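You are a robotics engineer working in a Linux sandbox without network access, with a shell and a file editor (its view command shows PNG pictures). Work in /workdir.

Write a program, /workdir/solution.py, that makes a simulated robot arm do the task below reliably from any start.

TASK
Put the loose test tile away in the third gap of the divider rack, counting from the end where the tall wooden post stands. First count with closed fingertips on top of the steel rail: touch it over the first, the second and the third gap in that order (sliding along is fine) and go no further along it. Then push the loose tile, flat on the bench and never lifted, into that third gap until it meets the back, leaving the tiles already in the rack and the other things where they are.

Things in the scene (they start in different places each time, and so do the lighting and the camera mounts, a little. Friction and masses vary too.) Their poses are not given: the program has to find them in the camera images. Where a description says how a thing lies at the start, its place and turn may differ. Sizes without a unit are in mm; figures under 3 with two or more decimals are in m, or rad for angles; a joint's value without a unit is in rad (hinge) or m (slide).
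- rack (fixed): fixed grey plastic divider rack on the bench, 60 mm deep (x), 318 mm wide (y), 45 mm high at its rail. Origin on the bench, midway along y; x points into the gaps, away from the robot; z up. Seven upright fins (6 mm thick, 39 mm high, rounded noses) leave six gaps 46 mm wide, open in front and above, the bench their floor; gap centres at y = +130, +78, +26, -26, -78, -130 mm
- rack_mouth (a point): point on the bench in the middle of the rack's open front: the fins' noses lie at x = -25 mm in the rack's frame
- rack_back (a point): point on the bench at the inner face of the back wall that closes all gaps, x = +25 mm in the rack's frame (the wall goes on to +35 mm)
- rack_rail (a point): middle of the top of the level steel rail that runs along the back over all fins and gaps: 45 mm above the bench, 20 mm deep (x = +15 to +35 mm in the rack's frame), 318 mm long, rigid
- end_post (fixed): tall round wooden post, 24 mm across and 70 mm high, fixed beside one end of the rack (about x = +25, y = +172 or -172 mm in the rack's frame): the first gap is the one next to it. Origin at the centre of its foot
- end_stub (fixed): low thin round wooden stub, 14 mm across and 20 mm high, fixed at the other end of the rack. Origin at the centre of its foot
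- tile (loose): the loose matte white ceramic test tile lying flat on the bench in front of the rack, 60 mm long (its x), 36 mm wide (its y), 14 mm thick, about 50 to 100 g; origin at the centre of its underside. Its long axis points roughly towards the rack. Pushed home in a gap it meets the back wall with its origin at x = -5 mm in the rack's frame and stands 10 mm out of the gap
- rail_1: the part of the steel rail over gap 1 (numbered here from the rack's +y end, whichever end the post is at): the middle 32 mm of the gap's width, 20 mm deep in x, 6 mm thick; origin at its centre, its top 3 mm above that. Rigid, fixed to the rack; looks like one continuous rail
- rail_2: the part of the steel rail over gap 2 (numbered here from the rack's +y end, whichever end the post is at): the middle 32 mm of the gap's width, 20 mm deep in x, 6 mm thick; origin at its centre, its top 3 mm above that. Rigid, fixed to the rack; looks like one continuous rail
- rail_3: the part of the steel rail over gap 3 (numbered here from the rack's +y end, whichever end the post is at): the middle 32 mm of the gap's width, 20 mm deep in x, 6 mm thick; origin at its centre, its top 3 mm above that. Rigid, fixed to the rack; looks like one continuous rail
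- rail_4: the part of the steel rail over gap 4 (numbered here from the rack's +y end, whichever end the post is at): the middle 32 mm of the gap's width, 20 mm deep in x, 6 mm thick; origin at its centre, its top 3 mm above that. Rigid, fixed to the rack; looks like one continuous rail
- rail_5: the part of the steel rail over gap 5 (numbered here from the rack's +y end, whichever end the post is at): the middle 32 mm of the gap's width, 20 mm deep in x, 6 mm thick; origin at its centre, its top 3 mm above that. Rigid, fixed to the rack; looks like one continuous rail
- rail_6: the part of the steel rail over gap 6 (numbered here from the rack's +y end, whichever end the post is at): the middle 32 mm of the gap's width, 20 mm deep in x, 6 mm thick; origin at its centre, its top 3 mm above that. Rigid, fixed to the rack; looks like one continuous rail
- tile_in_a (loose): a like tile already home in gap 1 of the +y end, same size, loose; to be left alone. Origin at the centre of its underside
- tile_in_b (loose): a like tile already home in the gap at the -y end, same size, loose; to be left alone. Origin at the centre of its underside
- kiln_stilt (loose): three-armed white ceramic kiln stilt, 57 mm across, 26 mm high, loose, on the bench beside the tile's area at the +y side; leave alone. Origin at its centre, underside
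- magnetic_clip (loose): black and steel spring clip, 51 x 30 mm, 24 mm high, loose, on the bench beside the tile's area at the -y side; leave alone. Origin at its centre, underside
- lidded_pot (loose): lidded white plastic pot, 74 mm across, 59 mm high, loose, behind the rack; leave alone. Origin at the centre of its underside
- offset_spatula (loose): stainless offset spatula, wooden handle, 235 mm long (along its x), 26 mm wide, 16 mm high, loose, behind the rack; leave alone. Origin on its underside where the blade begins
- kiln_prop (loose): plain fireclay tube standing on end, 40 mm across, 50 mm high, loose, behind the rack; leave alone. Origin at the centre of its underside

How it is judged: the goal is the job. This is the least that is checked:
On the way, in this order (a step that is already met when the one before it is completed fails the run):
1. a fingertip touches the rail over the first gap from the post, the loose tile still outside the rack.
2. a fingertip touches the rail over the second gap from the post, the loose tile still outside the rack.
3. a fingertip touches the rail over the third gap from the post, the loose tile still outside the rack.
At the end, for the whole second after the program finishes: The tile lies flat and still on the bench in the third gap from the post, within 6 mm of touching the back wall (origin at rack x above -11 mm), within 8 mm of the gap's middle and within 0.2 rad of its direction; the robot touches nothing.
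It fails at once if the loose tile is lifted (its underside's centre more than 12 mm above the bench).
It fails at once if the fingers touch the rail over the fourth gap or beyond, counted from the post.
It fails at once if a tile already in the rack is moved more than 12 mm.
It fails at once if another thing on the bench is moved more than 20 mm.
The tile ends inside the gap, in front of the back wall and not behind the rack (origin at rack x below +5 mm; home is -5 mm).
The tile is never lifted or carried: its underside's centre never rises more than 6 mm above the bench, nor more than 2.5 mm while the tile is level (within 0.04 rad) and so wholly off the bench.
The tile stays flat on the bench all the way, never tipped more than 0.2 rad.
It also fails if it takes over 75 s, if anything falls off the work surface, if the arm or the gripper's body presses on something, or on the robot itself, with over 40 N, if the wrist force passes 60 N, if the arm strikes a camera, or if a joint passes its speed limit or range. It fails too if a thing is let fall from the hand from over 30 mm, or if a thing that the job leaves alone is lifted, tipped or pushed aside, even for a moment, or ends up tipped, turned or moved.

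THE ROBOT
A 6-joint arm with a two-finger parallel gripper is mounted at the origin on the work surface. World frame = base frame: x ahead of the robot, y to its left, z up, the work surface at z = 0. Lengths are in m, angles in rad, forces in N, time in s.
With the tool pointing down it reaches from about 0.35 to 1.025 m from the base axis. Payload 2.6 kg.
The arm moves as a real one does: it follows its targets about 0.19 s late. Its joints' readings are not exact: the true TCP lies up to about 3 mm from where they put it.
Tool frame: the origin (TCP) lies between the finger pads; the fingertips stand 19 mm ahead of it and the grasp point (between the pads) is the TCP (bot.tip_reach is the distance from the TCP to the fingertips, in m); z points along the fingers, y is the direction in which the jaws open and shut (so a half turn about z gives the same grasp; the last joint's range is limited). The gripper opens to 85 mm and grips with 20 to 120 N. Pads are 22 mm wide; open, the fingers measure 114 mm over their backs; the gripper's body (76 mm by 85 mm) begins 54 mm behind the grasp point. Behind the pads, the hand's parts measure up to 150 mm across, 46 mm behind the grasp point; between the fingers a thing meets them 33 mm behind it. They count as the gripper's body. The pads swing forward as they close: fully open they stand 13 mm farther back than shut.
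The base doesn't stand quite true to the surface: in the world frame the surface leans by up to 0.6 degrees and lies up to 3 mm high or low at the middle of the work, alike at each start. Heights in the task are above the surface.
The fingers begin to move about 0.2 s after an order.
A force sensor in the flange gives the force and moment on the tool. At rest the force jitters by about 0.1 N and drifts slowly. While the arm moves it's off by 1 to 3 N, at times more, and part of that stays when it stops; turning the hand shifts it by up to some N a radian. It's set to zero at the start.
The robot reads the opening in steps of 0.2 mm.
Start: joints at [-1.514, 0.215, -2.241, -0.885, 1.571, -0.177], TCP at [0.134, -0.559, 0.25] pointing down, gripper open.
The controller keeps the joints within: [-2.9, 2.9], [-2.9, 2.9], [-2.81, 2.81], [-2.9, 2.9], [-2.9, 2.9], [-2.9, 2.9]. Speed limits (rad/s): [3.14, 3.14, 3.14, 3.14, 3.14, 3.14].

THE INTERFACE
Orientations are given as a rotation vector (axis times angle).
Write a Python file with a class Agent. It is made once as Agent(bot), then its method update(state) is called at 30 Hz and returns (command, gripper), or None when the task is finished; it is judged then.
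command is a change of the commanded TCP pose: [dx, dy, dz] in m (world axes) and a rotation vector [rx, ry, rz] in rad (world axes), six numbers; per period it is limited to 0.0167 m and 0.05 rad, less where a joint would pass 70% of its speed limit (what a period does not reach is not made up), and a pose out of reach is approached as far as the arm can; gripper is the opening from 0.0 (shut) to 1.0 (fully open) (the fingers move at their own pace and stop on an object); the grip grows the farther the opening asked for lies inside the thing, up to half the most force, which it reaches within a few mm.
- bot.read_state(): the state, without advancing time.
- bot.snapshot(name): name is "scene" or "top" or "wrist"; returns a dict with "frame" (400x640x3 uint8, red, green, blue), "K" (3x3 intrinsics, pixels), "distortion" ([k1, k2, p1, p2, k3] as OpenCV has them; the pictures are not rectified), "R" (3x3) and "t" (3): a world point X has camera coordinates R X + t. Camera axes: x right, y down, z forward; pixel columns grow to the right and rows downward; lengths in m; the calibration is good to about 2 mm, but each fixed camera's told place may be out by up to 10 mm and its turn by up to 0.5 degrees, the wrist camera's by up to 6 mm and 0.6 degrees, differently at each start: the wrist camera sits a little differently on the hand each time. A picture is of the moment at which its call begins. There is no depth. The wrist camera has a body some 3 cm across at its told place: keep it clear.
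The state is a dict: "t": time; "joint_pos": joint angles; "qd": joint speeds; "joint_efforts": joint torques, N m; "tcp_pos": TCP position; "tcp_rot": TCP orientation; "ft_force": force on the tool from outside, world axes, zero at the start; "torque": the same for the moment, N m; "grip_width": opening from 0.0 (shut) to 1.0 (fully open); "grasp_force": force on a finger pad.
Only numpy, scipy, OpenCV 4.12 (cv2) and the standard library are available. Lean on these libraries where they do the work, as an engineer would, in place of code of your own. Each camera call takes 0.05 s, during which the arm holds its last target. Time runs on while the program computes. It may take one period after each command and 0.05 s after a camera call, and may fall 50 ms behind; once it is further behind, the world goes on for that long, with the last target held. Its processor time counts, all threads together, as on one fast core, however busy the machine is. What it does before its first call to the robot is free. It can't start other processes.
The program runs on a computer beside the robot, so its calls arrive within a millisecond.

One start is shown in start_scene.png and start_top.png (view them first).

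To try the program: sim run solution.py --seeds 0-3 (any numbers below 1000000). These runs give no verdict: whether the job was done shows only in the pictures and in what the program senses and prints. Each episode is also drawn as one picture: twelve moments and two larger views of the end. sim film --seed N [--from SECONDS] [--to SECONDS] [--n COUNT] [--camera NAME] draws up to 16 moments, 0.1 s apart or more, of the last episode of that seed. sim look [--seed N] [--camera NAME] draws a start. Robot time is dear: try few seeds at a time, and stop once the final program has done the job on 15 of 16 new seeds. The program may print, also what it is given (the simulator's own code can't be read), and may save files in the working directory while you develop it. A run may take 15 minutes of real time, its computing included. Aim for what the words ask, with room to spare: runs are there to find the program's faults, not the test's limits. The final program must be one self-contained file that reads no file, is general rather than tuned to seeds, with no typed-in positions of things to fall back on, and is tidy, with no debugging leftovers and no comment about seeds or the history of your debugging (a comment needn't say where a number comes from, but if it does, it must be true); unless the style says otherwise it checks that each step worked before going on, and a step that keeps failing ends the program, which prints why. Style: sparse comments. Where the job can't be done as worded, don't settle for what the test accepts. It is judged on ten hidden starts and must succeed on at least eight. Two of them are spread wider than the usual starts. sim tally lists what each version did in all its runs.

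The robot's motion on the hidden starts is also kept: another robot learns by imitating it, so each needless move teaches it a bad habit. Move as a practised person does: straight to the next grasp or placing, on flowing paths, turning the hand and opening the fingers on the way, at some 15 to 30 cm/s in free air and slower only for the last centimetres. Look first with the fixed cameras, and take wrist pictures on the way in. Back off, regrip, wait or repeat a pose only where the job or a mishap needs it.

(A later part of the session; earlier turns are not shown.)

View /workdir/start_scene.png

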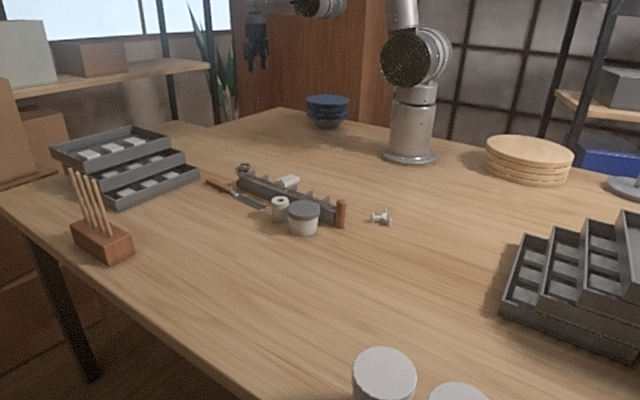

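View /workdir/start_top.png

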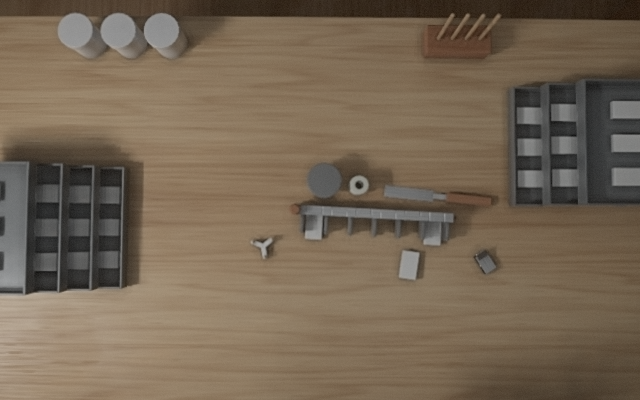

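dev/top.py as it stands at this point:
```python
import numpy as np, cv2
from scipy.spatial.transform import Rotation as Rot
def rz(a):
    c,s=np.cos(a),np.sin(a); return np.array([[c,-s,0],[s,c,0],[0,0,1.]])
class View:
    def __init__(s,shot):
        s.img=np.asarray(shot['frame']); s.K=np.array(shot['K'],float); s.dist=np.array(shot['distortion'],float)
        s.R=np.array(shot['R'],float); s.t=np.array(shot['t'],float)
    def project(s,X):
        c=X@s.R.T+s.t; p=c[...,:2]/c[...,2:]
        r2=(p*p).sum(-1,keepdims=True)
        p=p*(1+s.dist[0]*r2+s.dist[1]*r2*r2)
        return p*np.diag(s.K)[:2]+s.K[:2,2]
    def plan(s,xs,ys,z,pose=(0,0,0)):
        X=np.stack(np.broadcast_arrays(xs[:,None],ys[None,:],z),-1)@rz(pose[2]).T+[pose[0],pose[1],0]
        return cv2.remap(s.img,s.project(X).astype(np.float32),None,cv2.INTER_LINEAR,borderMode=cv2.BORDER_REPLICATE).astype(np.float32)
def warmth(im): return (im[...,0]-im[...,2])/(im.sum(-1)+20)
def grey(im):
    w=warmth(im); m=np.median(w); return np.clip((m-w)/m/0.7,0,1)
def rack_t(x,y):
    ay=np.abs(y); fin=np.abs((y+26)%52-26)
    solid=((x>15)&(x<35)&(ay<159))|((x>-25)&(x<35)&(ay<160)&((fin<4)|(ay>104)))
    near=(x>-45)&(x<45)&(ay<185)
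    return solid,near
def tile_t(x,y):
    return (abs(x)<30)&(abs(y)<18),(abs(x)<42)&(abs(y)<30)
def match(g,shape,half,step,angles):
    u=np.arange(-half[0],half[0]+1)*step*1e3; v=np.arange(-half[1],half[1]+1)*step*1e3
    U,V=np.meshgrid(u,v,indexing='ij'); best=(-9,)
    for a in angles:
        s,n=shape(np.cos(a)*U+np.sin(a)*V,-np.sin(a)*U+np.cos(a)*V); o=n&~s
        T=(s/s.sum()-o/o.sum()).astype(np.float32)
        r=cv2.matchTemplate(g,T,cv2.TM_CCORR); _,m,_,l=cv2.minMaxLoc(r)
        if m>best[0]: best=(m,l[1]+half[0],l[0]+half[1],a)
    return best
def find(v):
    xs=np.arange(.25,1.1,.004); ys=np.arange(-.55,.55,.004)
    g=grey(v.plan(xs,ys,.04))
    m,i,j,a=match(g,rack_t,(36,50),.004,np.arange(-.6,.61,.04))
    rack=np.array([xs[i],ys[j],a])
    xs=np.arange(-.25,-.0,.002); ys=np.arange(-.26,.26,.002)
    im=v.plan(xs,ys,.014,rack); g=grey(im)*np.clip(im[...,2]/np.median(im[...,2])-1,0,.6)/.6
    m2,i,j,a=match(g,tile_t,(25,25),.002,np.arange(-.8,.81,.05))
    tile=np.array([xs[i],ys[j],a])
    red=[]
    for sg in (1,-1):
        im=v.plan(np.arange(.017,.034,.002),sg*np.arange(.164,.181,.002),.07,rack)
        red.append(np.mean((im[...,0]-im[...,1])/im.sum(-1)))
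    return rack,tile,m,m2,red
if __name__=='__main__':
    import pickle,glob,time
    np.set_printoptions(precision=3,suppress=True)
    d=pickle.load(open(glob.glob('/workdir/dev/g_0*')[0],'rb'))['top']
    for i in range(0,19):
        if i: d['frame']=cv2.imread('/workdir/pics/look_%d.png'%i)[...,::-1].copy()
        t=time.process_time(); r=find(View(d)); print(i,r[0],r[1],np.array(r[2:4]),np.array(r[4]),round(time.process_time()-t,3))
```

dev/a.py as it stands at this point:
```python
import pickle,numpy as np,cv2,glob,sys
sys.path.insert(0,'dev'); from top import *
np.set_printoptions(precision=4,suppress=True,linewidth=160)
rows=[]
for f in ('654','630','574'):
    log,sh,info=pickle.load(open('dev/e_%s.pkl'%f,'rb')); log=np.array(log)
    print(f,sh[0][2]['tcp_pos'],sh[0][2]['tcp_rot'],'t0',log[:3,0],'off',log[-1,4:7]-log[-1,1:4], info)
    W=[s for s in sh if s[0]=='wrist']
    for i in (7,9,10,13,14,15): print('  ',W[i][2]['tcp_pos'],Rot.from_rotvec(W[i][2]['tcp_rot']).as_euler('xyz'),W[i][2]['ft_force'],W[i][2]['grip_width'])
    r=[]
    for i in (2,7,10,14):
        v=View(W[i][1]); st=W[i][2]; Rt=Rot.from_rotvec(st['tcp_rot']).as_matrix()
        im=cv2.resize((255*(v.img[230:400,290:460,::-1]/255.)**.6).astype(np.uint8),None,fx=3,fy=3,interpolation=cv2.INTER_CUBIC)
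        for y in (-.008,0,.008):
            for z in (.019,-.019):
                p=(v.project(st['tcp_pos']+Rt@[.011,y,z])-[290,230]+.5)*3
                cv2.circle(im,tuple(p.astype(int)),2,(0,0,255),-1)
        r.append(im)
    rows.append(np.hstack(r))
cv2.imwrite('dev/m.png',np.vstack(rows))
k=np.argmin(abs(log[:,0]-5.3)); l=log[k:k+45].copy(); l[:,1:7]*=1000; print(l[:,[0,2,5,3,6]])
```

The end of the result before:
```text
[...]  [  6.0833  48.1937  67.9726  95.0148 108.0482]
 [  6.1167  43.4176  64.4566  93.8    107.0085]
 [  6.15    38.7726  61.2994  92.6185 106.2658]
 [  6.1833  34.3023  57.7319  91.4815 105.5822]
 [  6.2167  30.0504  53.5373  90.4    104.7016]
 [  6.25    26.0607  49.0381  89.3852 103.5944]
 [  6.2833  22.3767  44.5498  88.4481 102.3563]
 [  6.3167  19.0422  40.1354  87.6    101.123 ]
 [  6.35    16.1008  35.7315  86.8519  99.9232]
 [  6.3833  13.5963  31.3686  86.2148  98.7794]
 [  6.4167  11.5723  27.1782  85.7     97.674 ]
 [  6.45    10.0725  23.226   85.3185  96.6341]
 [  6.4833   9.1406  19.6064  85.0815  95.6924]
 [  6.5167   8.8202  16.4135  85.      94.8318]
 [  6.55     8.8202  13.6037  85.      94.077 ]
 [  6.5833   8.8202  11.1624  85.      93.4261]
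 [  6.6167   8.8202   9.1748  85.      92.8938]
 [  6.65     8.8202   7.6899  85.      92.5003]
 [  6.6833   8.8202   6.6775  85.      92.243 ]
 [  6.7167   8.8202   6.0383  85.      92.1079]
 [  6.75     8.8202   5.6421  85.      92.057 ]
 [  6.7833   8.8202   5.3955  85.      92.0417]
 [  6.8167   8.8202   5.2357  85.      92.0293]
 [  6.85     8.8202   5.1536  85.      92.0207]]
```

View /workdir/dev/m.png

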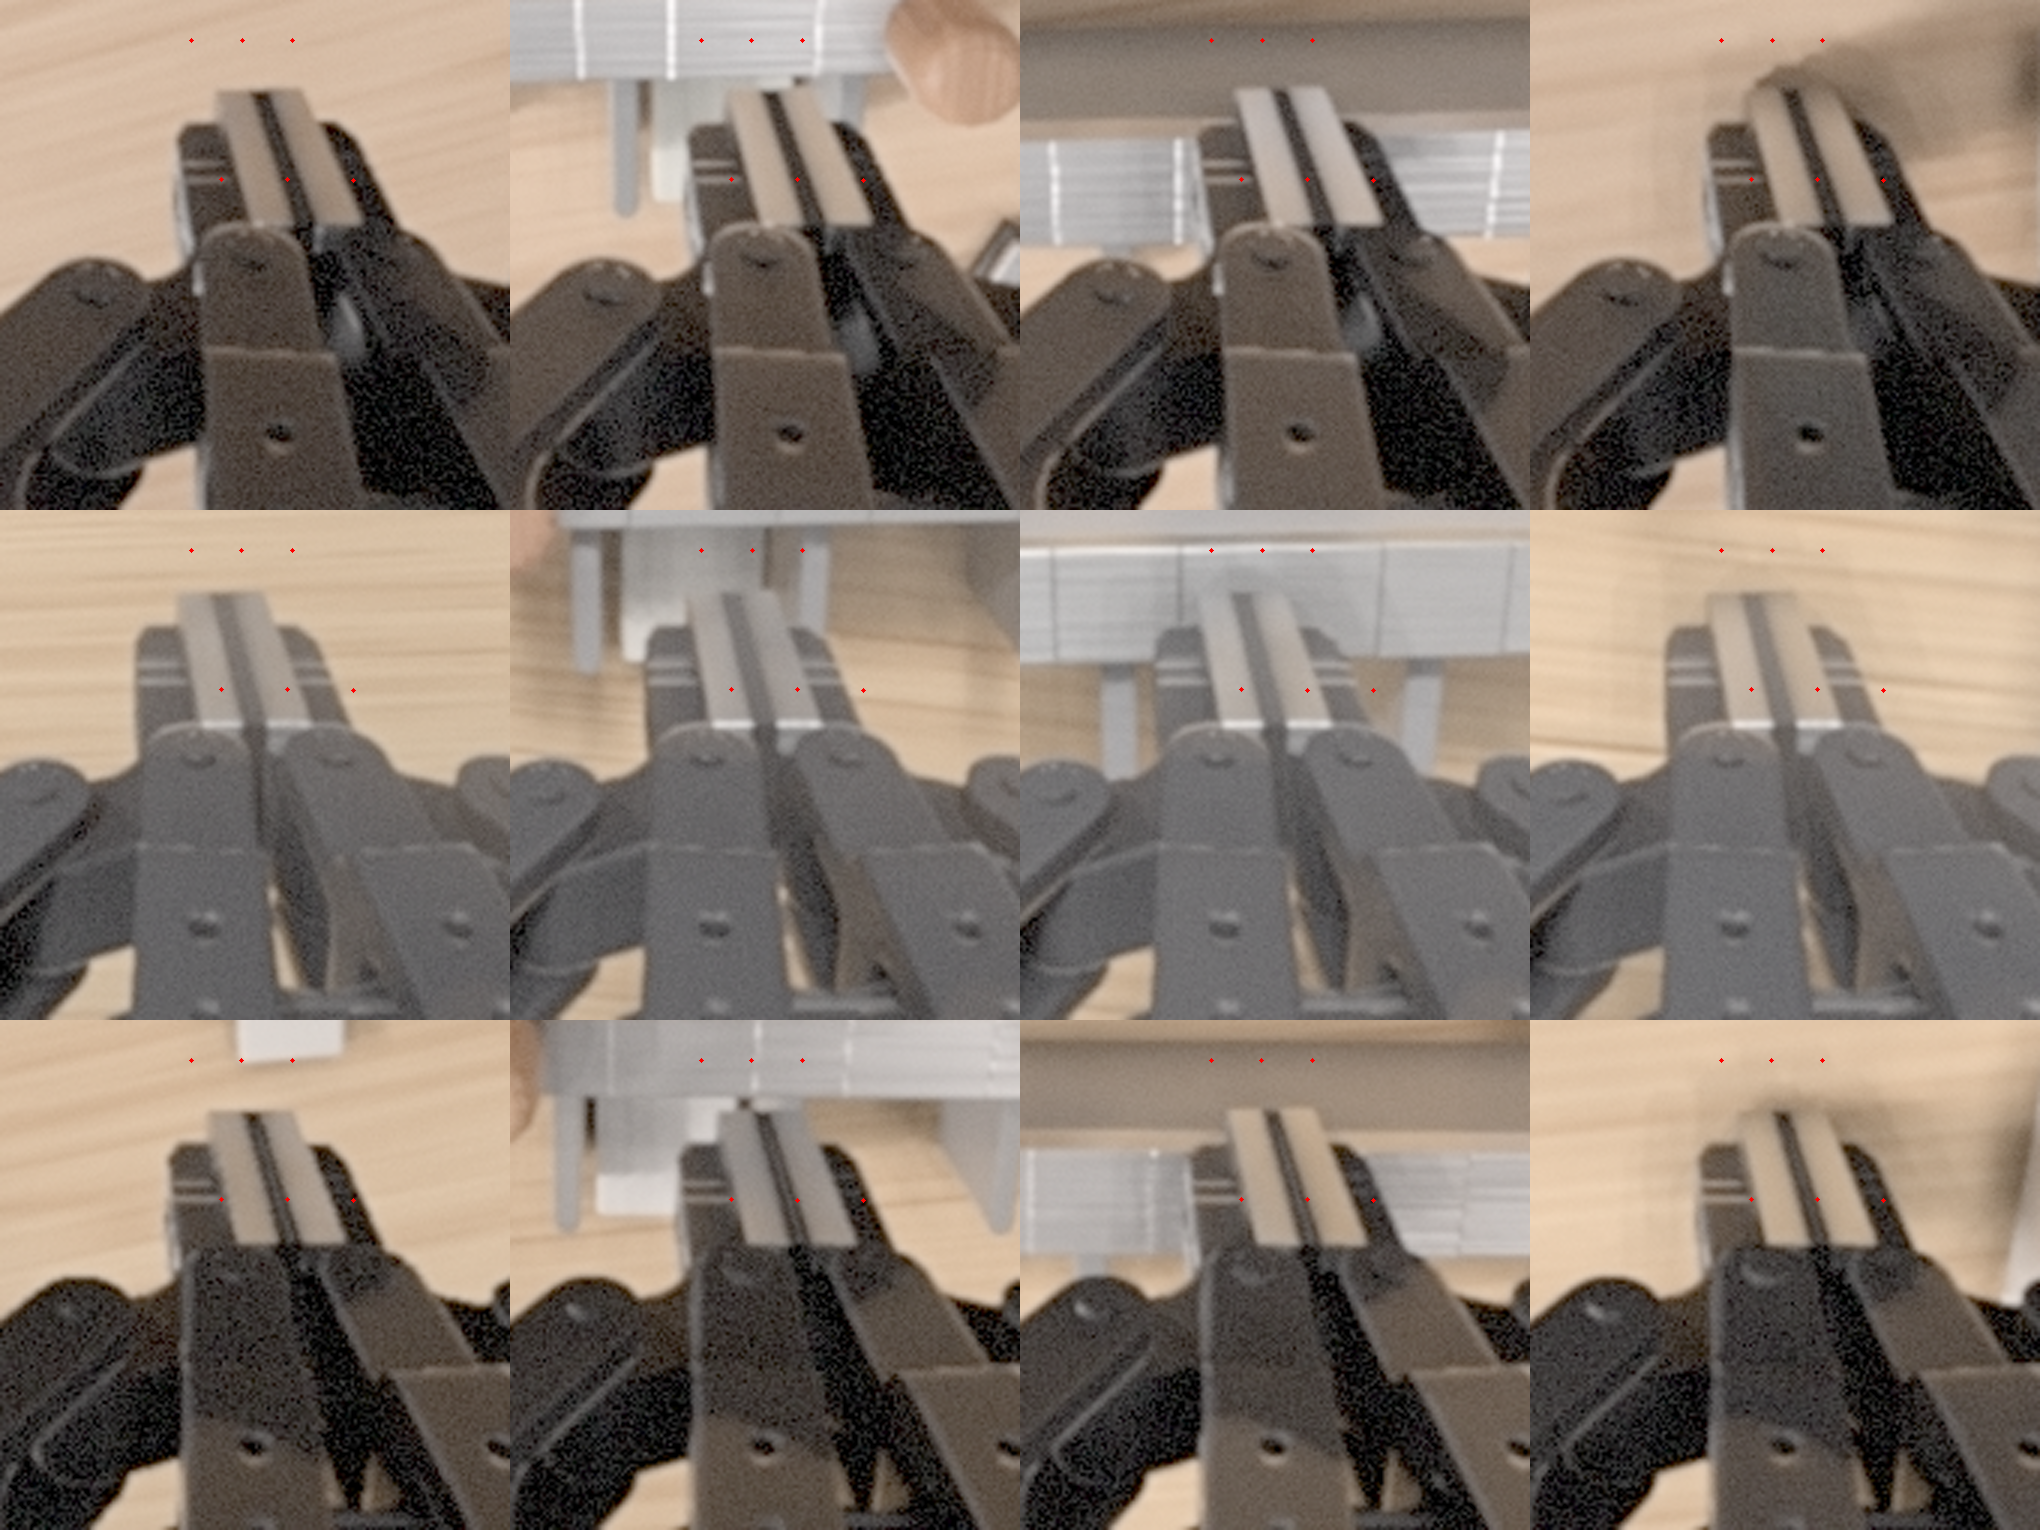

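```bash
cd /workdir; cat > dev/vision.py <<'E'
"""Count three gaps along the rack's rail by touch, then push the loose tile into the third."""
from collections import deque

import cv2
import numpy as np
from scipy.interpolate import BSpline
from scipy.ndimage import gaussian_filter1d
from scipy.optimize import least_squares
from scipy.spatial.transform import Rotation

cv2.setNumThreads(1)

# Rack frame, metres.
PITCH = 0.052
FINS = PITCH * np.arange(-3, 4)
RAIL_X, RAIL_TOP, FIN_TOP = 0.025, 0.045, 0.039
POST_Y, POST_TOP = 0.172, 0.070
MOUTH_X, HOME_X = -0.025, -0.005
TILE_HALF_X, TILE_HALF_Y, TILE_TOP = 0.030, 0.018, 0.014

# Tool frame, metres.
PAD_HALF_X = 0.011
PAD_MARK = np.array([PAD_HALF_X, 0.0, 0.0])


class Failure(Exception):
    pass


def spin(yaw):
    c, s = np.cos(yaw), np.sin(yaw)
    return np.array([[c, -s, 0], [s, c, 0], [0, 0, 1.0]])


def apply(pose, points):
    """Pose is a translation followed by a rotation vector."""
    return points @ cv2.Rodrigues(pose[3:])[0].T + pose[:3]


def unapply(pose, points):
    return (points - pose[:3]) @ cv2.Rodrigues(pose[3:])[0]


def on_tile(tile, points):
    return np.asarray(points) @ spin(tile[2]).T + [tile[0], tile[1], 0]


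def unit(v):
    return v / np.linalg.norm(v, axis=-1, keepdims=True)


def grid(us, vs, w):
    return np.stack(np.broadcast_arrays(us[:, None], vs[None, :], w), -1)


class View:
    """One picture. `mount` corrects the told camera pose, in camera coordinates."""

    def __init__(self, shot):
        self.image = np.asarray(shot["frame"], np.float32)
        self.K, self.R, self.t = (np.asarray(shot[k], float) for k in "KRt")
        self.k1, self.k2 = shot["distortion"][:2]
        self.clear = np.zeros(self.image.shape[:2], np.float32)
        self.clear[3:-3, 3:-3] = 1

    def pixels(self, world, mount):
        cam = apply(mount, world @ self.R.T + self.t)
        p = cam[..., :2] / np.maximum(cam[..., 2:], 0.01)
        r2 = np.minimum((p * p).sum(-1, keepdims=True), 2.0)
        return p * (1 + self.k1 * r2 + self.k2 * r2 * r2) * np.diag(self.K)[:2] + self.K[:2, 2]

    def eye(self, mount):
        return (unapply(mount, np.zeros(3)) - self.t) @ self.R

    def sample(self, pixels):
        """Colours at a 2-D array of pixel positions, and which of them show the scene."""
        pixels = pixels.astype(np.float32)
        return (cv2.remap(self.image, pixels, None, cv2.INTER_LINEAR),
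                cv2.remap(self.clear, pixels, None, cv2.INTER_NEAREST) > 0)

    def hide_hand(self, pad_pixel):
        outline = np.array([[-215, 130], [-75, 25], [-50, 25], [-50, -12], [-32, -27], [32, -27],
                            [62, 25], [115, 25], [300, 130], [300, 200], [-215, 200]])
        cv2.fillPoly(self.clear, [np.int32(outline + pad_pixel)], 0)


def greyness(colours, seen):
    """1 for colourless things, 0 for the bench's wood, in light or shade."""
    warmth = (colours[..., 0] - colours[..., 2]) / (colours.sum(-1) + 20)
    wood = np.percentile(warmth[seen], 65)
    return np.clip((1 - warmth / wood) / 0.7, 0, 1)


def rack_shape(x, y):
    fin = np.abs((y + PITCH / 2) % PITCH - PITCH / 2) < 0.004
    solid = (x > MOUTH_X) & (x < 0.035) & (np.abs(y) < 0.16)
    solid &= (x > 0.015) | fin | (np.abs(y) > 2 * PITCH)
    return solid, (np.abs(x) < 0.045) & (np.abs(y) < 0.185)


def tile_shape(x, y):
    def within(margin):
        return (np.abs(x) < TILE_HALF_X + margin) & (np.abs(y) < TILE_HALF_Y + margin)
    return within(0), within(0.012)


def match(image, xs, ys, shape, reach, yaws):
    """Best (x, y, yaw) of a shape in a plan view, and its contrast with its surround."""
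    step = xs[1] - xs[0]
    half = np.int32(np.array(reach) / step)
    cells = grid(*(np.arange(-h, h + 1) * step for h in half), 0.0)
    best, found = -np.inf, None
    for yaw in yaws:
        local = cells @ spin(yaw)
        solid, near = shape(local[..., 0], local[..., 1])
        around = near & ~solid
        template = np.float32(solid / solid.sum() - around / around.sum())
        scores = cv2.matchTemplate(np.float32(image), template, cv2.TM_CCORR)
        _, score, _, (j, i) = cv2.minMaxLoc(scores)
        if score > best:
            best, found = score, np.array([xs[i + half[0]], ys[j + half[1]], yaw])
    return found, best


def rack_boxes():
    """Corners of what can block a line of sight: rail, wall, fins, stored tiles, both post places."""
    boxes = [[(0.015, -0.159, FIN_TOP), (0.035, 0.159, RAIL_TOP)],
             [(0.025, -0.159, 0), (0.035, 0.159, FIN_TOP)]]
    boxes += [[(MOUTH_X, y - 0.003, 0), (0.025, y + 0.003, FIN_TOP)] for y in FINS]
    for y in (-2.5 * PITCH, 2.5 * PITCH):
        boxes.append([(-0.038, y - 0.023, 0), (0.025, y + 0.023, TILE_TOP)])
    for y in (-POST_Y, POST_Y):
        boxes.append([(0.012, y - 0.013, 0), (0.038, y + 0.013, POST_TOP)])
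    return np.array(boxes)


def rack_edges():
    """Points on the rail's and fins' edges, and the edges' directions."""
    along_y = [(x, y, z) for y in np.arange(-0.15, 0.151, 0.006)
               for x, z in ((0.015, RAIL_TOP), (0.015, FIN_TOP), (0.035, RAIL_TOP))]
    along_y += [(MOUTH_X, y, z) for y in FINS for z in (0, FIN_TOP)]
    along_x = [(x, y + side, z) for y in FINS for side in (-0.003, 0.003)
               for z in (0, FIN_TOP) for x in np.arange(-0.019, 0.012, 0.005)]
    return np.array(along_y + along_x), np.array([(0, 1, 0)] * len(along_y) + [(1, 0, 0)] * len(along_x))


def tile_edges():
    """Points round the tile's top face, and the outward directions there."""
    rows = [(x, s * TILE_HALF_Y, TILE_TOP, 0, s, 0) for s in (-1, 1) for x in np.linspace(-0.026, 0.026, 14)]
    rows += [(s * TILE_HALF_X, y, TILE_TOP, s, 0, 0) for s in (-1, 1) for y in np.linspace(-0.015, 0.015, 10)]
    return np.hsplit(np.array(rows), 2)


BOXES = rack_boxes()
RACK_POINTS, RACK_TANGENTS = rack_edges()
TILE_POINTS, TILE_NORMALS = tile_edges()


def blocked(eye, points, upto=np.inf):
    """Whether the ray from the eye through each point meets the rack within `upto` times its length."""
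    t = (BOXES - eye)[None] / (points - eye + 1e-12)[:, None, None]
    enter, leave = t.min(2).max(-1), t.max(2).min(-1)
    return ((enter < leave) & (enter < upto)).any(1)


def find_edges(view, project, points, tangents, outward, weights, reach):
    """Search across each edge for the sharpest rise of a colour mix; returns (index, pixel, normal)."""
    if len(points) == 0:
        return np.zeros(0, int), np.zeros((0, 2)), np.zeros((0, 2))
    centre = project(points)
    normal = unit(project(points + 0.001 * tangents) - centre)[:, ::-1] * [1, -1]
    across = ((project(points + 0.001 * outward) - centre) * normal).sum(1)
    normal *= np.sign(across)[:, None]
    half = int(2 * max(reach * 1000 * np.median(np.abs(across)), 2.5))
    offsets = 0.5 * np.arange(-half, half + 1)
    colours, seen = view.sample(centre[:, None] + offsets[:, None] * normal[:, None])
    slope = 2 * gaussian_filter1d(colours @ np.float32(weights), 1.5, axis=1, order=1, mode="nearest")
    peak = slope[:, 1:-1].argmax(1) + 1
    a, b, c = (slope[np.arange(len(points)), peak + k] for k in (-1, 0, 1))
    good = np.flatnonzero(seen.all(1) & (b > 3) & (b > a) & (b > c))
    shift = offsets[peak[good]] + 0.25 * (a - c)[good] / (a - 2 * b + c)[good]
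    return good, centre[good] + shift[:, None] * normal[good], normal[good]


class Scene:
    """The rack's pose in the world and the tile's (x, y, yaw) in the rack's frame, seen by one camera."""

    def __init__(self, rack, tile, mount_spread):
        self.rack, self.tile = rack, tile
        self.mount = np.zeros(6)
        self.mount_spread = np.repeat(mount_spread, 3)
        self.outlines = deque(maxlen=4)
        self.pad = None
        self.touches = []

    def projector(self, view):
        return lambda points: view.pixels(apply(self.rack, points), self.mount)

    def plan_view(self, view, xs, ys, z):
        return view.sample(self.projector(view)(grid(xs, ys, z)))

    def search_rack(self, view, xs, ys, yaws):
        colours, seen = self.plan_view(view, xs, ys, FIN_TOP)
        if seen.mean() < 0.25:
            return False
        grey = np.where(seen, greyness(colours, seen), 0.25)
        (x, y, yaw), score = match(grey, xs, ys, rack_shape, (0.05 + 0.17 * np.sin(max(yaws)), 0.19), yaws)
        self.last = score
        if score > 0.35:
            self.rack = np.r_[apply(self.rack, np.array([x, y, 0])), self.rack[3:] + [0, 0, yaw]]
        return score > 0.35

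    def search_tile(self, view, xs, ys):
        colours, seen = self.plan_view(view, xs, ys, TILE_TOP)
        if seen.mean() < 0.25:
            return False
        bright = np.clip(colours[..., 2] / np.median(colours[..., 2][seen]) - 1, 0, 0.4) / 0.4
        white = greyness(colours, seen) * bright * seen
        tile, score = match(white, xs, ys, tile_shape, (0.05, 0.05), np.arange(-0.8, 0.81, 0.08))
        self.last = score
        if score > 0.45:
            self.tile = tile
        return score > 0.45

    def post_evidence(self, view, side):
        """How much redder than the bench the place of the post's top is at one end; None if unseen."""
        span = np.arange(-0.040, 0.0401, 0.002)
        colours, seen = self.plan_view(view, RAIL_X + span, side * POST_Y + span, POST_TOP)
        radius = np.hypot(span[:, None], span)
        if not seen[radius < 0.011].all():
            return None
        red = (colours[..., 0] - colours[..., 1]) / (colours.sum(-1) + 20)
        return np.percentile(red[radius < 0.0095], 30) / np.median(red[seen & (radius > 0.02)])

    def find_pads(self, view, tcp, turn):
        """Find the shut pads' sides, two light strips in the dark hand, to fix the camera's mount."""
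        ys, zs = np.arange(-0.028, 0.028, 0.0004), np.arange(-0.070, 0.045, 0.0004)
        pixels = view.pixels(tcp + grid(ys, zs, PAD_HALF_X)[..., [2, 0, 1]] @ turn.T, np.zeros(6))
        light = np.log(view.sample(pixels)[0][..., 0] + 20)
        y, z, _ = np.moveaxis(grid(np.arange(-27, 28) * 0.0004, np.arange(-70, 71) * 0.0004, 0.0), -1, 0)
        strips = (np.abs(y) > 0.0013) & (np.abs(y) < 0.007) & (np.abs(z) < 0.0188)
        template = np.float32(strips | (z > 0.0188) | ((z > 0.009) & (np.abs(y) > 0.007)))
        _, score, _, (j, i) = cv2.minMaxLoc(cv2.matchTemplate(light, template, cv2.TM_CCOEFF_NORMED))
        self.last = score
        if score > 0.55:
            self.pad = view, tcp + turn @ PAD_MARK, pixels[i + 27, j + 70]
            self.adjust()
        return score > 0.55

    def adjust(self):
        """Fit the rack's pose and the camera's mount to all that was seen and felt."""
        start = self.rack.copy()

        def residuals(p):
            rack, mount = p[:6], p[6:]
            out = [mount / self.mount_spread, rack[2:5] / [0.004, 0.005, 0.005], (rack - start)[[0, 1, 5]]]
            for view, points, pixels, normals in self.outlines:
                miss = ((view.pixels(apply(rack, points), mount) - pixels) * normals).sum(1)
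                out.append(0.5 * miss / (1 + miss ** 2) ** 0.35)
            if self.pad:
                view, point, pixel = self.pad
                out.append(view.pixels(point, mount) - pixel)
            if self.touches:
                out.append((unapply(rack, np.array(self.touches))[:, 2] - RAIL_TOP) / 0.0004)
            return np.concatenate(out)

        p = least_squares(residuals, np.r_[self.rack, self.mount], x_scale=0.005, ftol=1e-3, max_nfev=8).x
        self.rack, self.mount = p[:6], p[6:]

    def fit_rack(self, view, reaches):
        """Refine the rack on its outline against the bench; keeps the old estimate if that fits badly."""
        before = self.rack, self.mount, self.outlines.copy()
        for reach in reaches:
            eye = unapply(self.rack, view.eye(self.mount))
            aside = unit(np.cross(RACK_POINTS - eye, RACK_TANGENTS))
            aside *= np.where(blocked(eye, RACK_POINTS + 0.0003 * aside), -1, 1)[:, None]
            rim = np.flatnonzero(~blocked(eye, RACK_POINTS + 0.0003 * aside)
                                 & ~blocked(eye, RACK_POINTS + 0.004 * aside))
            good, pixels, normals = find_edges(view, self.projector(view), RACK_POINTS[rim], RACK_TANGENTS[rim],
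                                               aside[rim], (1, 0, -1), reach)
            points = RACK_POINTS[rim[good]]
            self.outlines = before[2].copy()
            self.outlines.append((view, points, pixels, normals))
            self.adjust()
        miss = ((self.projector(view)(points) - pixels) * normals).sum(1)
        counts = RACK_TANGENTS[rim[good]][np.abs(miss) < 1.5].sum(0)
        self.last = counts, len(good), np.median(np.abs(miss))
        if counts[:2].min() >= 10 and counts.sum() > 0.6 * len(good):
            return True
        self.rack, self.mount, self.outlines = before
        return False

    def fit_tile(self, view, guess, reaches):
        """Refine the tile on the edges of its top face; keeps the old estimate if that fits badly."""
        project, tile = self.projector(view), np.array(guess, float)
        eye = unapply(self.rack, view.eye(self.mount))
        for reach in reaches:
            points, outward = on_tile(tile, TILE_POINTS), TILE_NORMALS @ spin(tile[2]).T
            shown = np.flatnonzero(~blocked(eye, points + 0.002 * outward, 1.0))
            good, pixels, normals = find_edges(view, project, points[shown], np.cross(outward[shown], [0, 0, 1]),
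                                               outward[shown], (0, 0, -1), reach)
            used = shown[good]
            if len(used) < 12:
                return False
            # An edge above a visible side face is easily mistaken for that face's foot.
            trust = np.where(((eye - points) * outward).sum(1)[used] > 0.005, 0.3, 1.0)

            def miss(pose):
                return ((project(on_tile(pose, TILE_POINTS[used])) - pixels) * normals).sum(1)

            tile = least_squares(lambda pose: trust * miss(pose), tile, loss="soft_l1", f_scale=0.4,
                                 x_scale=[0.001, 0.001, 0.03], ftol=1e-3, max_nfev=15).x
        counts = np.abs(TILE_NORMALS[used])[np.abs(miss(tile)) < 1.5].sum(0)
        self.last = counts, len(used), np.median(np.abs(miss(tile)))
        if counts[0] < 5 or counts[1] < 8:
            return False
        self.tile = tile
        return True


def survey(view):
    """Find the rack, the tile and the post's side (+1 or -1 in y) in the overhead picture."""
    scene = Scene(np.zeros(6), None, (1e-4, 1e-4))
    if not (scene.search_rack(view, np.arange(0.25, 1.05, 0.004), np.arange(-0.55, 0.55, 0.004),
                              np.arange(-0.6, 0.61, 0.05)) and scene.fit_rack(view, (0.008, 0.005))):
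        raise Failure("the rack was not found in the overhead picture")
    if not scene.search_tile(view, np.arange(-0.25, 0.0, 0.002), np.arange(-0.26, 0.26, 0.002)):
        raise Failure("the loose tile was not found in the overhead picture")
    scene.fit_tile(view, scene.tile, (0.006, 0.004))
    side = max((1, -1), key=lambda s: scene.post_evidence(view, s) or 0)
    return scene.rack, scene.tile, side, scene
E
cat > dev/t1.py <<'E'
import pickle,glob,time,sys
sys.path.insert(0,'dev'); from vision import *
np.set_printoptions(precision=4,suppress=True,linewidth=200)
d=pickle.load(open(glob.glob('/workdir/dev/g_0*')[0],'rb'))['top']
for i in range(0,19):
    if i: d['frame']=cv2.imread('/workdir/pics/look_%d.png'%i)[...,::-1].copy()
    t=time.process_time(); v=View(d); r,tl,s,sc=survey(v); print(i,r,tl,s,sc.last,np.array([sc.post_evidence(v,k) for k in (1,-1)]),round(time.process_time()-t,3))
for f in ('654','630','574'):
    log,sh,info=pickle.load(open('dev/e_%s.pkl'%f,'rb'))
    r,tl,s,_=survey(View(sh[0][1])); print(f,r,tl,s)
    sc=Scene(r,tl,(.005,.005)); W=sh[2:]
    for i,(n,c,st) in enumerate(W):
        t=time.process_time(); v=View(c); turn=Rotation.from_rotvec(st['tcp_rot']).as_matrix()
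        if i==0: print('pads',sc.find_pads(v,st['tcp_pos'],turn),sc.last,sc.pad[2],sc.mount); continue
        v.hide_hand(sc.pad[2])
        if i==10: sc.touches.append(st['tcp_pos']+turn@[0,0,.019])
        first=not sc.outlines
        if first: print('search',sc.search_rack(v,np.arange(-.1,.1,.003),np.arange(-.225,.225,.003),[-.03,0,.03]),sc.last,sc.rack)
        ok=sc.fit_rack(v,(.008,.004) if first else (.004,)); a=sc.last; sc.last=None
        ok2=sc.fit_tile(v,sc.tile,(.005,.003))
        print(i,ok,sc.rack*1000//.1/10,sc.mount*1000//.1/10,a[0][:2],a[1],round(a[2],2),'|',ok2,sc.tile,sc.last and (sc.last[0][:2],sc.last[1],round(float(sc.last[2]),2)),[round(float(sc.post_evidence(v,k) or 0),2) for k in (s,-s)],round(time.process_time()-t,3))
E
OMP_NUM_THREADS=1 python dev/t1.py
```

```text
0 [ 0.6527 -0.0605  0.0011  0.0002 -0.0002 -0.1515] [-0.0926  0.0788  0.1224] -1 (array([20., 28.,  0.]), 48, np.float64(0.05987382189962889)) [1.0432 1.431 ] 0.115
1 [ 0.6412 -0.017  -0.0018  0.0003 -0.0002  0.14  ] [-0.0828 -0.0364 -0.1039] 1 (array([20., 28.,  0.]), 48, np.float64(0.1022189276987863)) [1.4974 0.9847] 0.112
2 [ 0.5738 -0.014  -0.0019 -0.0001 -0.0002 -0.1484] [-0.0876 -0.0139 -0.0486] 1 (array([20., 28.,  0.]), 48, np.float64(0.15273493925858567)) [1.3023 1.0245] 0.094
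3 [ 0.6654  0.019  -0.002  -0.0002 -0.0003 -0.0066] [-0.0829 -0.0158  0.1117] 1 (array([20., 28.,  0.]), 48, np.float64(0.17283851879080414)) [1.2646 1.0078] 0.098
4 [ 0.5591 -0.0262 -0.002   0.0003 -0.0003 -0.1505] [-0.0829 -0.0149  0.2332] -1 (array([20., 28.,  0.]), 48, np.float64(0.2538182875278367)) [1.064  1.4472] 0.092
5 [ 0.5809 -0.014  -0.0008  0.     -0.0003 -0.0658] [-0.0867 -0.0149  0.2012] 1 (array([20., 28.,  0.]), 48, np.float64(0.13373262122337815)) [1.4248 1.0135] 0.095
6 [ 0.5153  0.0741 -0.0006 -0.0002  0.0001 -0.058 ] [-0.0773 -0.1071  0.1615] 1 (array([20., 28.,  0.]), 48, np.float64(0.09381627381085969)) [1.2847 1.0322] 0.092
7 [ 0.6497 -0.0938 -0.0002  0.0007 -0.0002 -0.115 ] [-0.0887 -0.0531 -0.0081] -1 (array([20., 28.,  0.]), 48, np.float64(0.09650009306898778)) [1.085  1.4696] 0.11
8 [ 0.6217  0.1119 -0.0004 -0.0003 -0.0002  0.051 ] [-0.0876 -0.0697  0.1584] -1 (array([20., 28.,  0.]), 48, np.float64(0.07511244658235736)) [1.0385 1.428 ] 0.108
9 [ 0.6578 -0.0023 -0.0018  0.0003 -0.0002  0.0954] [-0.0887 -0.1062  0.2447] -1 (array([20., 28.,  0.]), 48, np.float64(0.0660216452862071)) [0.9603 1.4181] 0.108
10 [ 0.622  -0.1089 -0.0023  0.0011 -0.0003 -0.1424] [-0.0847  0.0171  0.1495] -1 (array([20., 28.,  0.]), 48, np.float64(0.09565675974321855)) [1.1129 1.3949] 0.119
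11 [ 0.5638 -0.0284 -0.0023  0.0003 -0.0003 -0.142 ] [-0.0818  0.0348 -0.1979] -1 (array([20., 28.,  0.]), 48, np.float64(0.1935193457275891)) [1.0146 1.5211] 0.117
12 [ 0.62    0.0587 -0.0004 -0.0005 -0.0002 -0.1183] [-0.0824 -0.0866 -0.0454] -1 (array([20., 28.,  0.]), 48, np.float64(0.08021683119640143)) [1.1214 1.4121] 0.115
13 [ 0.6565  0.0109 -0.0015 -0.0001 -0.0002 -0.0716] [-0.0784 -0.0903  0.1555] 1 (array([20., 28.,  0.]), 48, np.float64(0.07520248140369573)) [1.4071 0.9997] 0.107
14 [ 0.5795  0.0636 -0.0009 -0.0003 -0.0003  0.0757] [-0.0886  0.0309 -0.0515] 1 (array([20., 28.,  0.]), 48, np.float64(0.07214559783287221)) [1.4563 1.0461] 0.117
15 [ 0.602  -0.1037 -0.0018  0.0008 -0.0003 -0.1632] [-0.0785  0.0127 -0.2463] -1 (array([20., 28.,  0.]), 48, np.float64(0.07395244695406414)) [1.0818 1.3281] 0.109
16 [ 0.5097  0.0868 -0.0012 -0.0006 -0.     -0.0387] [-0.0792 -0.0757  0.2341] -1 (array([20., 28.,  0.]), 48, np.float64(0.08020082471566914)) [1.1262 1.5375] 0.108
17 [ 0.5573  0.041  -0.0009  0.0001 -0.0002 -0.0664] [-0.0819 -0.0909  0.1597] -1 (array([20., 28.,  0.]), 48, np.float64(0.12604587603837278)) [1.0975 1.3265] 0.108
18 [ 0.5646 -0.0216 -0.0019  0.0001 -0.0003 -0.1601] [-0.078   0.0858  0.2187] 1 (array([20., 28.,  0.]), 48, np.float64(0.14888752144973982)) [1.268  1.0154] 0.109
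654 [ 0.6527 -0.0605  0.0011  0.0002 -0.0002 -0.1515] [-0.0926  0.0788  0.1224] -1
pads True 0.7726218700408936 [383.0291 282.4653] [ 0.0021  0.0073 -0.0022 -0.0011  0.0003  0.0001]
search True 0.492480993270874 [ 0.6423 -0.0619  0.      0.      0.     -0.1215]
1 True [ 646.   -60.1   -2.3    1.3   -0.5 -139.1] [ 2.7  7.9  0.6 -1.3 -0.3 -0.1] [46 55] 109 0.27 | True [-0.0916  0.0781  0.1182] (array([20., 28.]), 48, 0.1) [1.51, 0.0] 0.05
2 True [ 647.3  -60.6   -1.7    1.8   -0.5 -143.2] [ 2.6  8.   1.2 -2.   1.2 -3.5] [42 59] 109 0.38 | True [-0.0915  0.0781  0.1264] (array([20., 28.]), 48, 0.17) [1.51, 0.0] 0.031
3 True [ 647.   -60.6   -1.7    1.4   -1.  -141.8] [ 2.7  8.1  1.4 -1.3  0.1 -2.5] [42 24] 73 0.39 | True [-0.0913  0.0781  0.1238] (array([20., 28.]), 48, 0.11) [1.54, 0.0] 0.036
4 True [ 646.8  -60.7   -1.4    0.7   -1.5 -140.4] [ 3.   8.3  1.7 -0.6 -1.  -1.6] [40 27] 72 0.43 | True [-0.091   0.0781  0.1183] (array([20., 28.]), 48, 0.08) [1.55, 0.0] 0.041
5 True [ 646.   -61.    -2.    -0.3   -1.9 -137.4] [ 3.2  8.4  1.2  1.3 -3.1  0.1] [40 25] 70 0.34 | True [-0.0911  0.0782  0.1154] (array([20., 28.]), 48, 0.08) [1.53, 0.0] 0.041
6 True [ 646.2  -61.    -2.4    1.6   -1.6 -137.4] [ 3.1  8.2  1.4 -1.  -2.7 -2.7] [28 20] 49 0.31 | True [-0.0904  0.0784  0.1123] (array([20., 28.]), 48, 0.08) [1.53, 0.0] 0.043
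7 True [ 646.   -61.1   -2.7    2.1   -1.8 -137.2] [ 3.1  8.2  1.1 -0.5 -3.  -2. ] [33 20] 54 0.26 | True [-0.0906  0.0784  0.1131] (array([20., 28.]), 48, 0.1) [1.53, 0.0] 0.036
8 True [ 646.1  -61.2   -2.7    2.3   -2.  -138.5] [ 3.1  8.3  1.   0.4 -2.9 -2. ] [25 18] 45 0.37 | True [-0.0909  0.0784  0.1135] (array([19., 28.]), 47, 0.09) [1.54, 0.0] 0.042
9 True [ 646.7  -61.5   -2.8    0.4   -1.6 -143.4] [ 3.   8.2  1.  -0.4 -2.9 -4.7] [30 17] 48 0.35 | True [-0.0909  0.0781  0.115 ] (array([10., 10.]), 20, 0.06) [0.0, 0.0] 0.043
10 True [ 646.8  -61.7   -3.1    0.5   -1.3 -144.9] [ 3.   8.   0.7 -1.5 -3.3 -4.8] [19 10] 29 0.3 | False [-0.0909  0.0781  0.115 ] None [0.0, 0.0] 0.03
11 True [ 647.   -61.8   -3.1    0.9   -1.6 -143.9] [ 3.   8.   0.7 -1.9 -3.3 -4.8] [28 18] 49 0.29 | False [-0.0909  0.0781  0.115 ] (array([9., 5.]), 14, 0.05) [0.0, 0.0] 0.05
12 True [ 647.2  -61.8   -3.     2.2   -2.  -145.8] [ 2.8  8.1  0.6 -0.6 -2.  -6.3] [40 46] 87 0.41 | True [-0.0915  0.079   0.1039] (array([10., 14.]), 29, 0.15) [0.0, 1.11] 0.064
13 False [ 647.2  -61.8   -3.     2.2   -2.  -145.8] [ 2.8  8.1  0.6 -0.6 -2.  -6.3] [14  4] 27 0.63 | True [-0.091   0.0792  0.1064] (array([10., 23.]), 33, 0.24) [0.0, 0.0] 0.042
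14 False [ 647.2  -61.8   -3.     2.2   -2.  -145.8] [ 2.8  8.1  0.6 -0.6 -2.  -6.3] [14  1] 24 0.73 | True [-0.091   0.0793  0.1092] (array([10., 15.]), 27, 0.2) [0.0, 0.0] 0.034
15 False [ 647.2  -61.8   -3.     2.2   -2.  -145.8] [ 2.8  8.1  0.6 -0.6 -2.  -6.3] [0 0] 0 nan | True [-0.0918  0.079   0.1093] (array([13., 27.]), 48, 0.57) [0.0, 0.0] 0.035
630 [ 0.6311 -0.0005  0.0006  0.0001 -0.0002  0.1297] [-0.084  -0.037  -0.1044] 1
pads True 0.796095073223114 [368.6307 280.1052] [-0.0035  0.0066 -0.0011 -0.0009 -0.0005  0.0003]
search True 0.4645887613296509 [ 0.6347 -0.0121  0.      0.      0.      0.0997]
1 True [641.5 -11.7  -2.   -1.4  -0.2 149.6] [-3.3  7.1  1.4 -0.9  0.9  0.7] [23 26] 63 0.37 | True [-0.0852 -0.0364 -0.1072] (array([20., 28.]), 48, 0.11) [1.61, 0.0] 0.05
2 True [641.8 -11.9  -2.3   0.1   0.2 139.3] [-3.2  7.3  2.4 -1.6  0.7 -1. ] [46 66] 114 0.45 | True [-0.0839 -0.037  -0.1058] (array([20., 28.]), 48, 0.12) [1.59, 0.0] 0.036
3 True [641.8 -12.   -2.1   0.9  -0.1 140.1] [-3.1  7.3  2.5 -1.6  0.  -1.1] [38 24] 62 0.29 | True [-0.0833 -0.0369 -0.1038] (array([20., 28.]), 48, 0.11) [1.56, 0.0] 0.03
4 True [641.7 -12.   -2.2   1.1  -0.2 139.8] [-3.1  7.3  2.3 -1.6  0.3 -1.2] [37 22] 59 0.23 | True [-0.0831 -0.0368 -0.1025] (array([19., 28.]), 48, 0.11) [1.54, 0.0] 0.031
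5 True [641.7 -12.3  -2.3   1.4  -0.2 138.6] [-3.   7.   1.7 -2.7 -1.1 -1.3] [38 20] 58 0.21 | True [-0.0829 -0.0369 -0.0994] (array([19., 28.]), 48, 0.08) [1.56, 0.0] 0.038
6 True [641.9 -12.1  -2.3   0.   -0.7 140.2] [-3.2  6.9  1.8 -3.2 -0.3 -1.3] [36 14] 53 0.27 | True [-0.0825 -0.0367 -0.1052] (array([ 9., 24.]), 34, 0.11) [1.56, 0.0] 0.038
7 True [642.1 -12.1  -2.1  -0.6  -0.8 140.3] [-3.1  7.   1.8 -2.6 -0.5 -0.9] [25 11] 39 0.19 | True [-0.0825 -0.0366 -0.1062] (array([ 9., 21.]), 31, 0.07) [1.57, 0.0] 0.036
8 True [642.1 -12.   -2.2  -0.6  -1.  141.2] [-3.1  7.2  1.6 -0.9 -0.4 -0.3] [29 16] 46 0.2 | True [-0.0828 -0.0367 -0.1058] (array([ 9., 14.]), 24, 0.16) [1.6, 0.0] 0.036
9 True [641.7 -12.   -2.3  -1.   -1.3 139.4] [-3.4  7.6  1.7  1.1  1.5 -2.2] [19 18] 37 0.29 | False [-0.0828 -0.0367 -0.1058] None [1.6, 0.0] 0.03
10 True [641.2 -12.2  -3.3  -0.7  -1.2 139.5] [-3.6  7.3  0.9  0.5  2.1 -1.6] [17 13] 30 0.18 | False [-0.0828 -0.0367 -0.1058] None [0.0, 0.0] 0.025
11 True [641.2 -12.   -3.3  -0.9  -1.4 139.8] [-3.7  7.2  1.   0.   2.5 -1.6] [30 22] 52 0.18 | False [-0.0828 -0.0367 -0.1058] None [1.61, 0.0] 0.03
12 True [641.1 -12.1  -3.3  -1.4  -1.7 135.5] [-3.6  7.1  1.1 -1.   1.6 -4.4] [38 74] 113 0.43 | True [-0.0835 -0.0368 -0.1002] (array([11., 28.]), 48, 0.25) [0.0, 0.0] 0.039
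13 False [641.1 -12.1  -3.3  -1.4  -1.7 135.5] [-3.6  7.1  1.1 -1.   1.6 -4.4] [31  4] 50 0.45 | True [-0.0829 -0.0366 -0.102 ] (array([ 6., 28.]), 43, 0.51) [0.0, 0.0] 0.042
14 False [641.1 -12.1  -3.3  -1.4  -1.7 135.5] [-3.6  7.1  1.1 -1.   1.6 -4.4] [24  0] 26 0.28 | True [-0.0806 -0.0368 -0.1006] (array([ 8., 25.]), 35, 0.35) [0.0, 0.0] 0.036
15 False [641.1 -12.1  -3.3  -1.4  -1.7 135.5] [-3.6  7.1  1.1 -1.   1.6 -4.4] [0 0] 0 nan | True [-0.0836 -0.0363 -0.0984] (array([10., 26.]), 37, 0.3) [0.0, 0.0] 0.037
574 [ 0.5754 -0.0138  0.0015  0.0003 -0.0001 -0.1248] [-0.0901 -0.0147 -0.0507] 1
pads True 0.7527191638946533 [378.5729 281.8603] [ 0.0004  0.0071 -0.0018 -0.001   0.0001  0.0002]
search True 0.8096463680267334 [ 0.5647 -0.0185  0.      0.      0.     -0.1248]
1 True [ 568.3  -15.1   -3.7   -2.     0.  -120.6] [ 0.9  8.2  2.7 -1.   2.2  0.8] [42 76] 134 0.46 | True [-0.089  -0.0155 -0.0423] (array([20., 28.]), 48, 0.15) [1.42, 0.0] 0.056
2 True [ 569.3  -15.3   -3.2   -2.2    0.  -125.1] [ 0.6  8.4  3.7 -1.3  4.9 -2.6] [53 68] 128 0.51 | True [-0.0892 -0.0149 -0.0461] (array([20., 28.]), 48, 0.18) [1.4, 0.97] 0.039
3 True [ 569.8  -15.6   -2.1   -1.3   -0.6 -124.1] [ 0.9  8.6  4.6 -2.   4.  -2. ] [54 23] 80 0.48 | True [-0.0892 -0.0143 -0.0479] (array([18., 20.]), 43, 0.12) [1.35, 0.0] 0.036
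4 True [ 569.9  -15.7   -1.6   -0.7   -1.1 -122.5] [ 1.1  8.7  5.  -1.8  2.9 -0.8] [48 20] 70 0.47 | True [-0.0888 -0.0143 -0.0507] (array([20., 28.]), 48, 0.21) [1.33, 0.0] 0.045
5 True [ 569.2  -16.1   -2.4   -0.6   -1.6 -118.9] [ 1.5  8.5  3.7 -0.3 -0.4  3.2] [44 17] 66 0.27 | True [-0.0886 -0.0142 -0.0463] (array([10., 20.]), 31, 0.08) [1.34, 0.0] 0.042
6 True [ 568.   -15.9   -3.9   -1.3   -1.3 -124.9] [0.9 8.2 2.7 0.1 2.3 2.5] [37 15] 55 0.23 | False [-0.0886 -0.0142 -0.0463] None [1.32, 0.0] 0.03
7 False [ 568.   -15.9   -3.9   -1.3   -1.3 -124.9] [0.9 8.2 2.7 0.1 2.3 2.5] [32  9] 41 0.39 | False [-0.0886 -0.0142 -0.0463] None [1.31, 0.0] 0.025
8 False [ 568.   -15.9   -3.9   -1.3   -1.3 -124.9] [0.9 8.2 2.7 0.1 2.3 2.5] [28  9] 38 0.45 | False [-0.0886 -0.0142 -0.0463] None [1.33, 0.0] 0.034
9 True [ 568.   -15.6   -3.7   -0.6   -1.4 -125.1] [0.8 8.3 2.9 0.4 3.5 2. ] [26 15] 41 0.28 | False [-0.0886 -0.0142 -0.0463] None [1.33, 0.0] 0.026
10 False [ 568.   -15.6   -3.7   -0.6   -1.4 -125.1] [0.8 8.3 2.9 0.4 3.5 2. ] [8 7] 15 0.12 | False [-0.0886 -0.0142 -0.0463] None [1.28, 0.0] 0.026
11 True [ 567.8  -15.2   -3.6   -0.8   -1.6 -127. ] [ 0.5  8.7  3.1  2.   5.2 -0.3] [28 17] 45 0.3 | False [-0.0886 -0.0142 -0.0463] None [1.34, 0.0] 0.031
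12 True [ 567.8  -15.3   -3.5   -1.9   -1.5 -124.3] [0.7 8.7 3.  2.1 4.2 0.7] [42 65] 123 0.42 | True [-0.0894 -0.0144 -0.0415] (array([10., 17.]), 29, 0.15) [1.39, 0.0] 0.042
13 False [ 567.8  -15.3   -3.5   -1.9   -1.5 -124.3] [0.7 8.7 3.  2.1 4.2 0.7] [32  2] 56 0.33 | True [-0.0888 -0.0142 -0.041 ] (array([10., 21.]), 31, 0.2) [0.0, 0.0] 0.045
14 False [ 567.8  -15.3   -3.5   -1.9   -1.5 -124.3] [0.7 8.7 3.  2.1 4.2 0.7] [40  0] 58 0.38 | True [-0.0886 -0.0141 -0.0397] (array([10., 15.]), 25, 0.25) [0.0, 0.0] 0.037
15 False [ 567.8  -15.3   -3.5   -1.9   -1.5 -124.3] [0.7 8.7 3.  2.1 4.2 0.7] [0 0] 0 nan | True [-0.089  -0.0141 -0.0431] (array([16., 28.]), 48, 0.56) [0.0, 0.0] 0.033
numpy/_core/fromnumeric.py:3860: RuntimeWarning: Mean of empty slice.
  return _methods._mean(a, axis=axis, dtype=dtype,
numpy/_core/_methods.py:144: RuntimeWarning: invalid value encountered in scalar divide
  ret = ret.dtype.type(ret / rcount)
```

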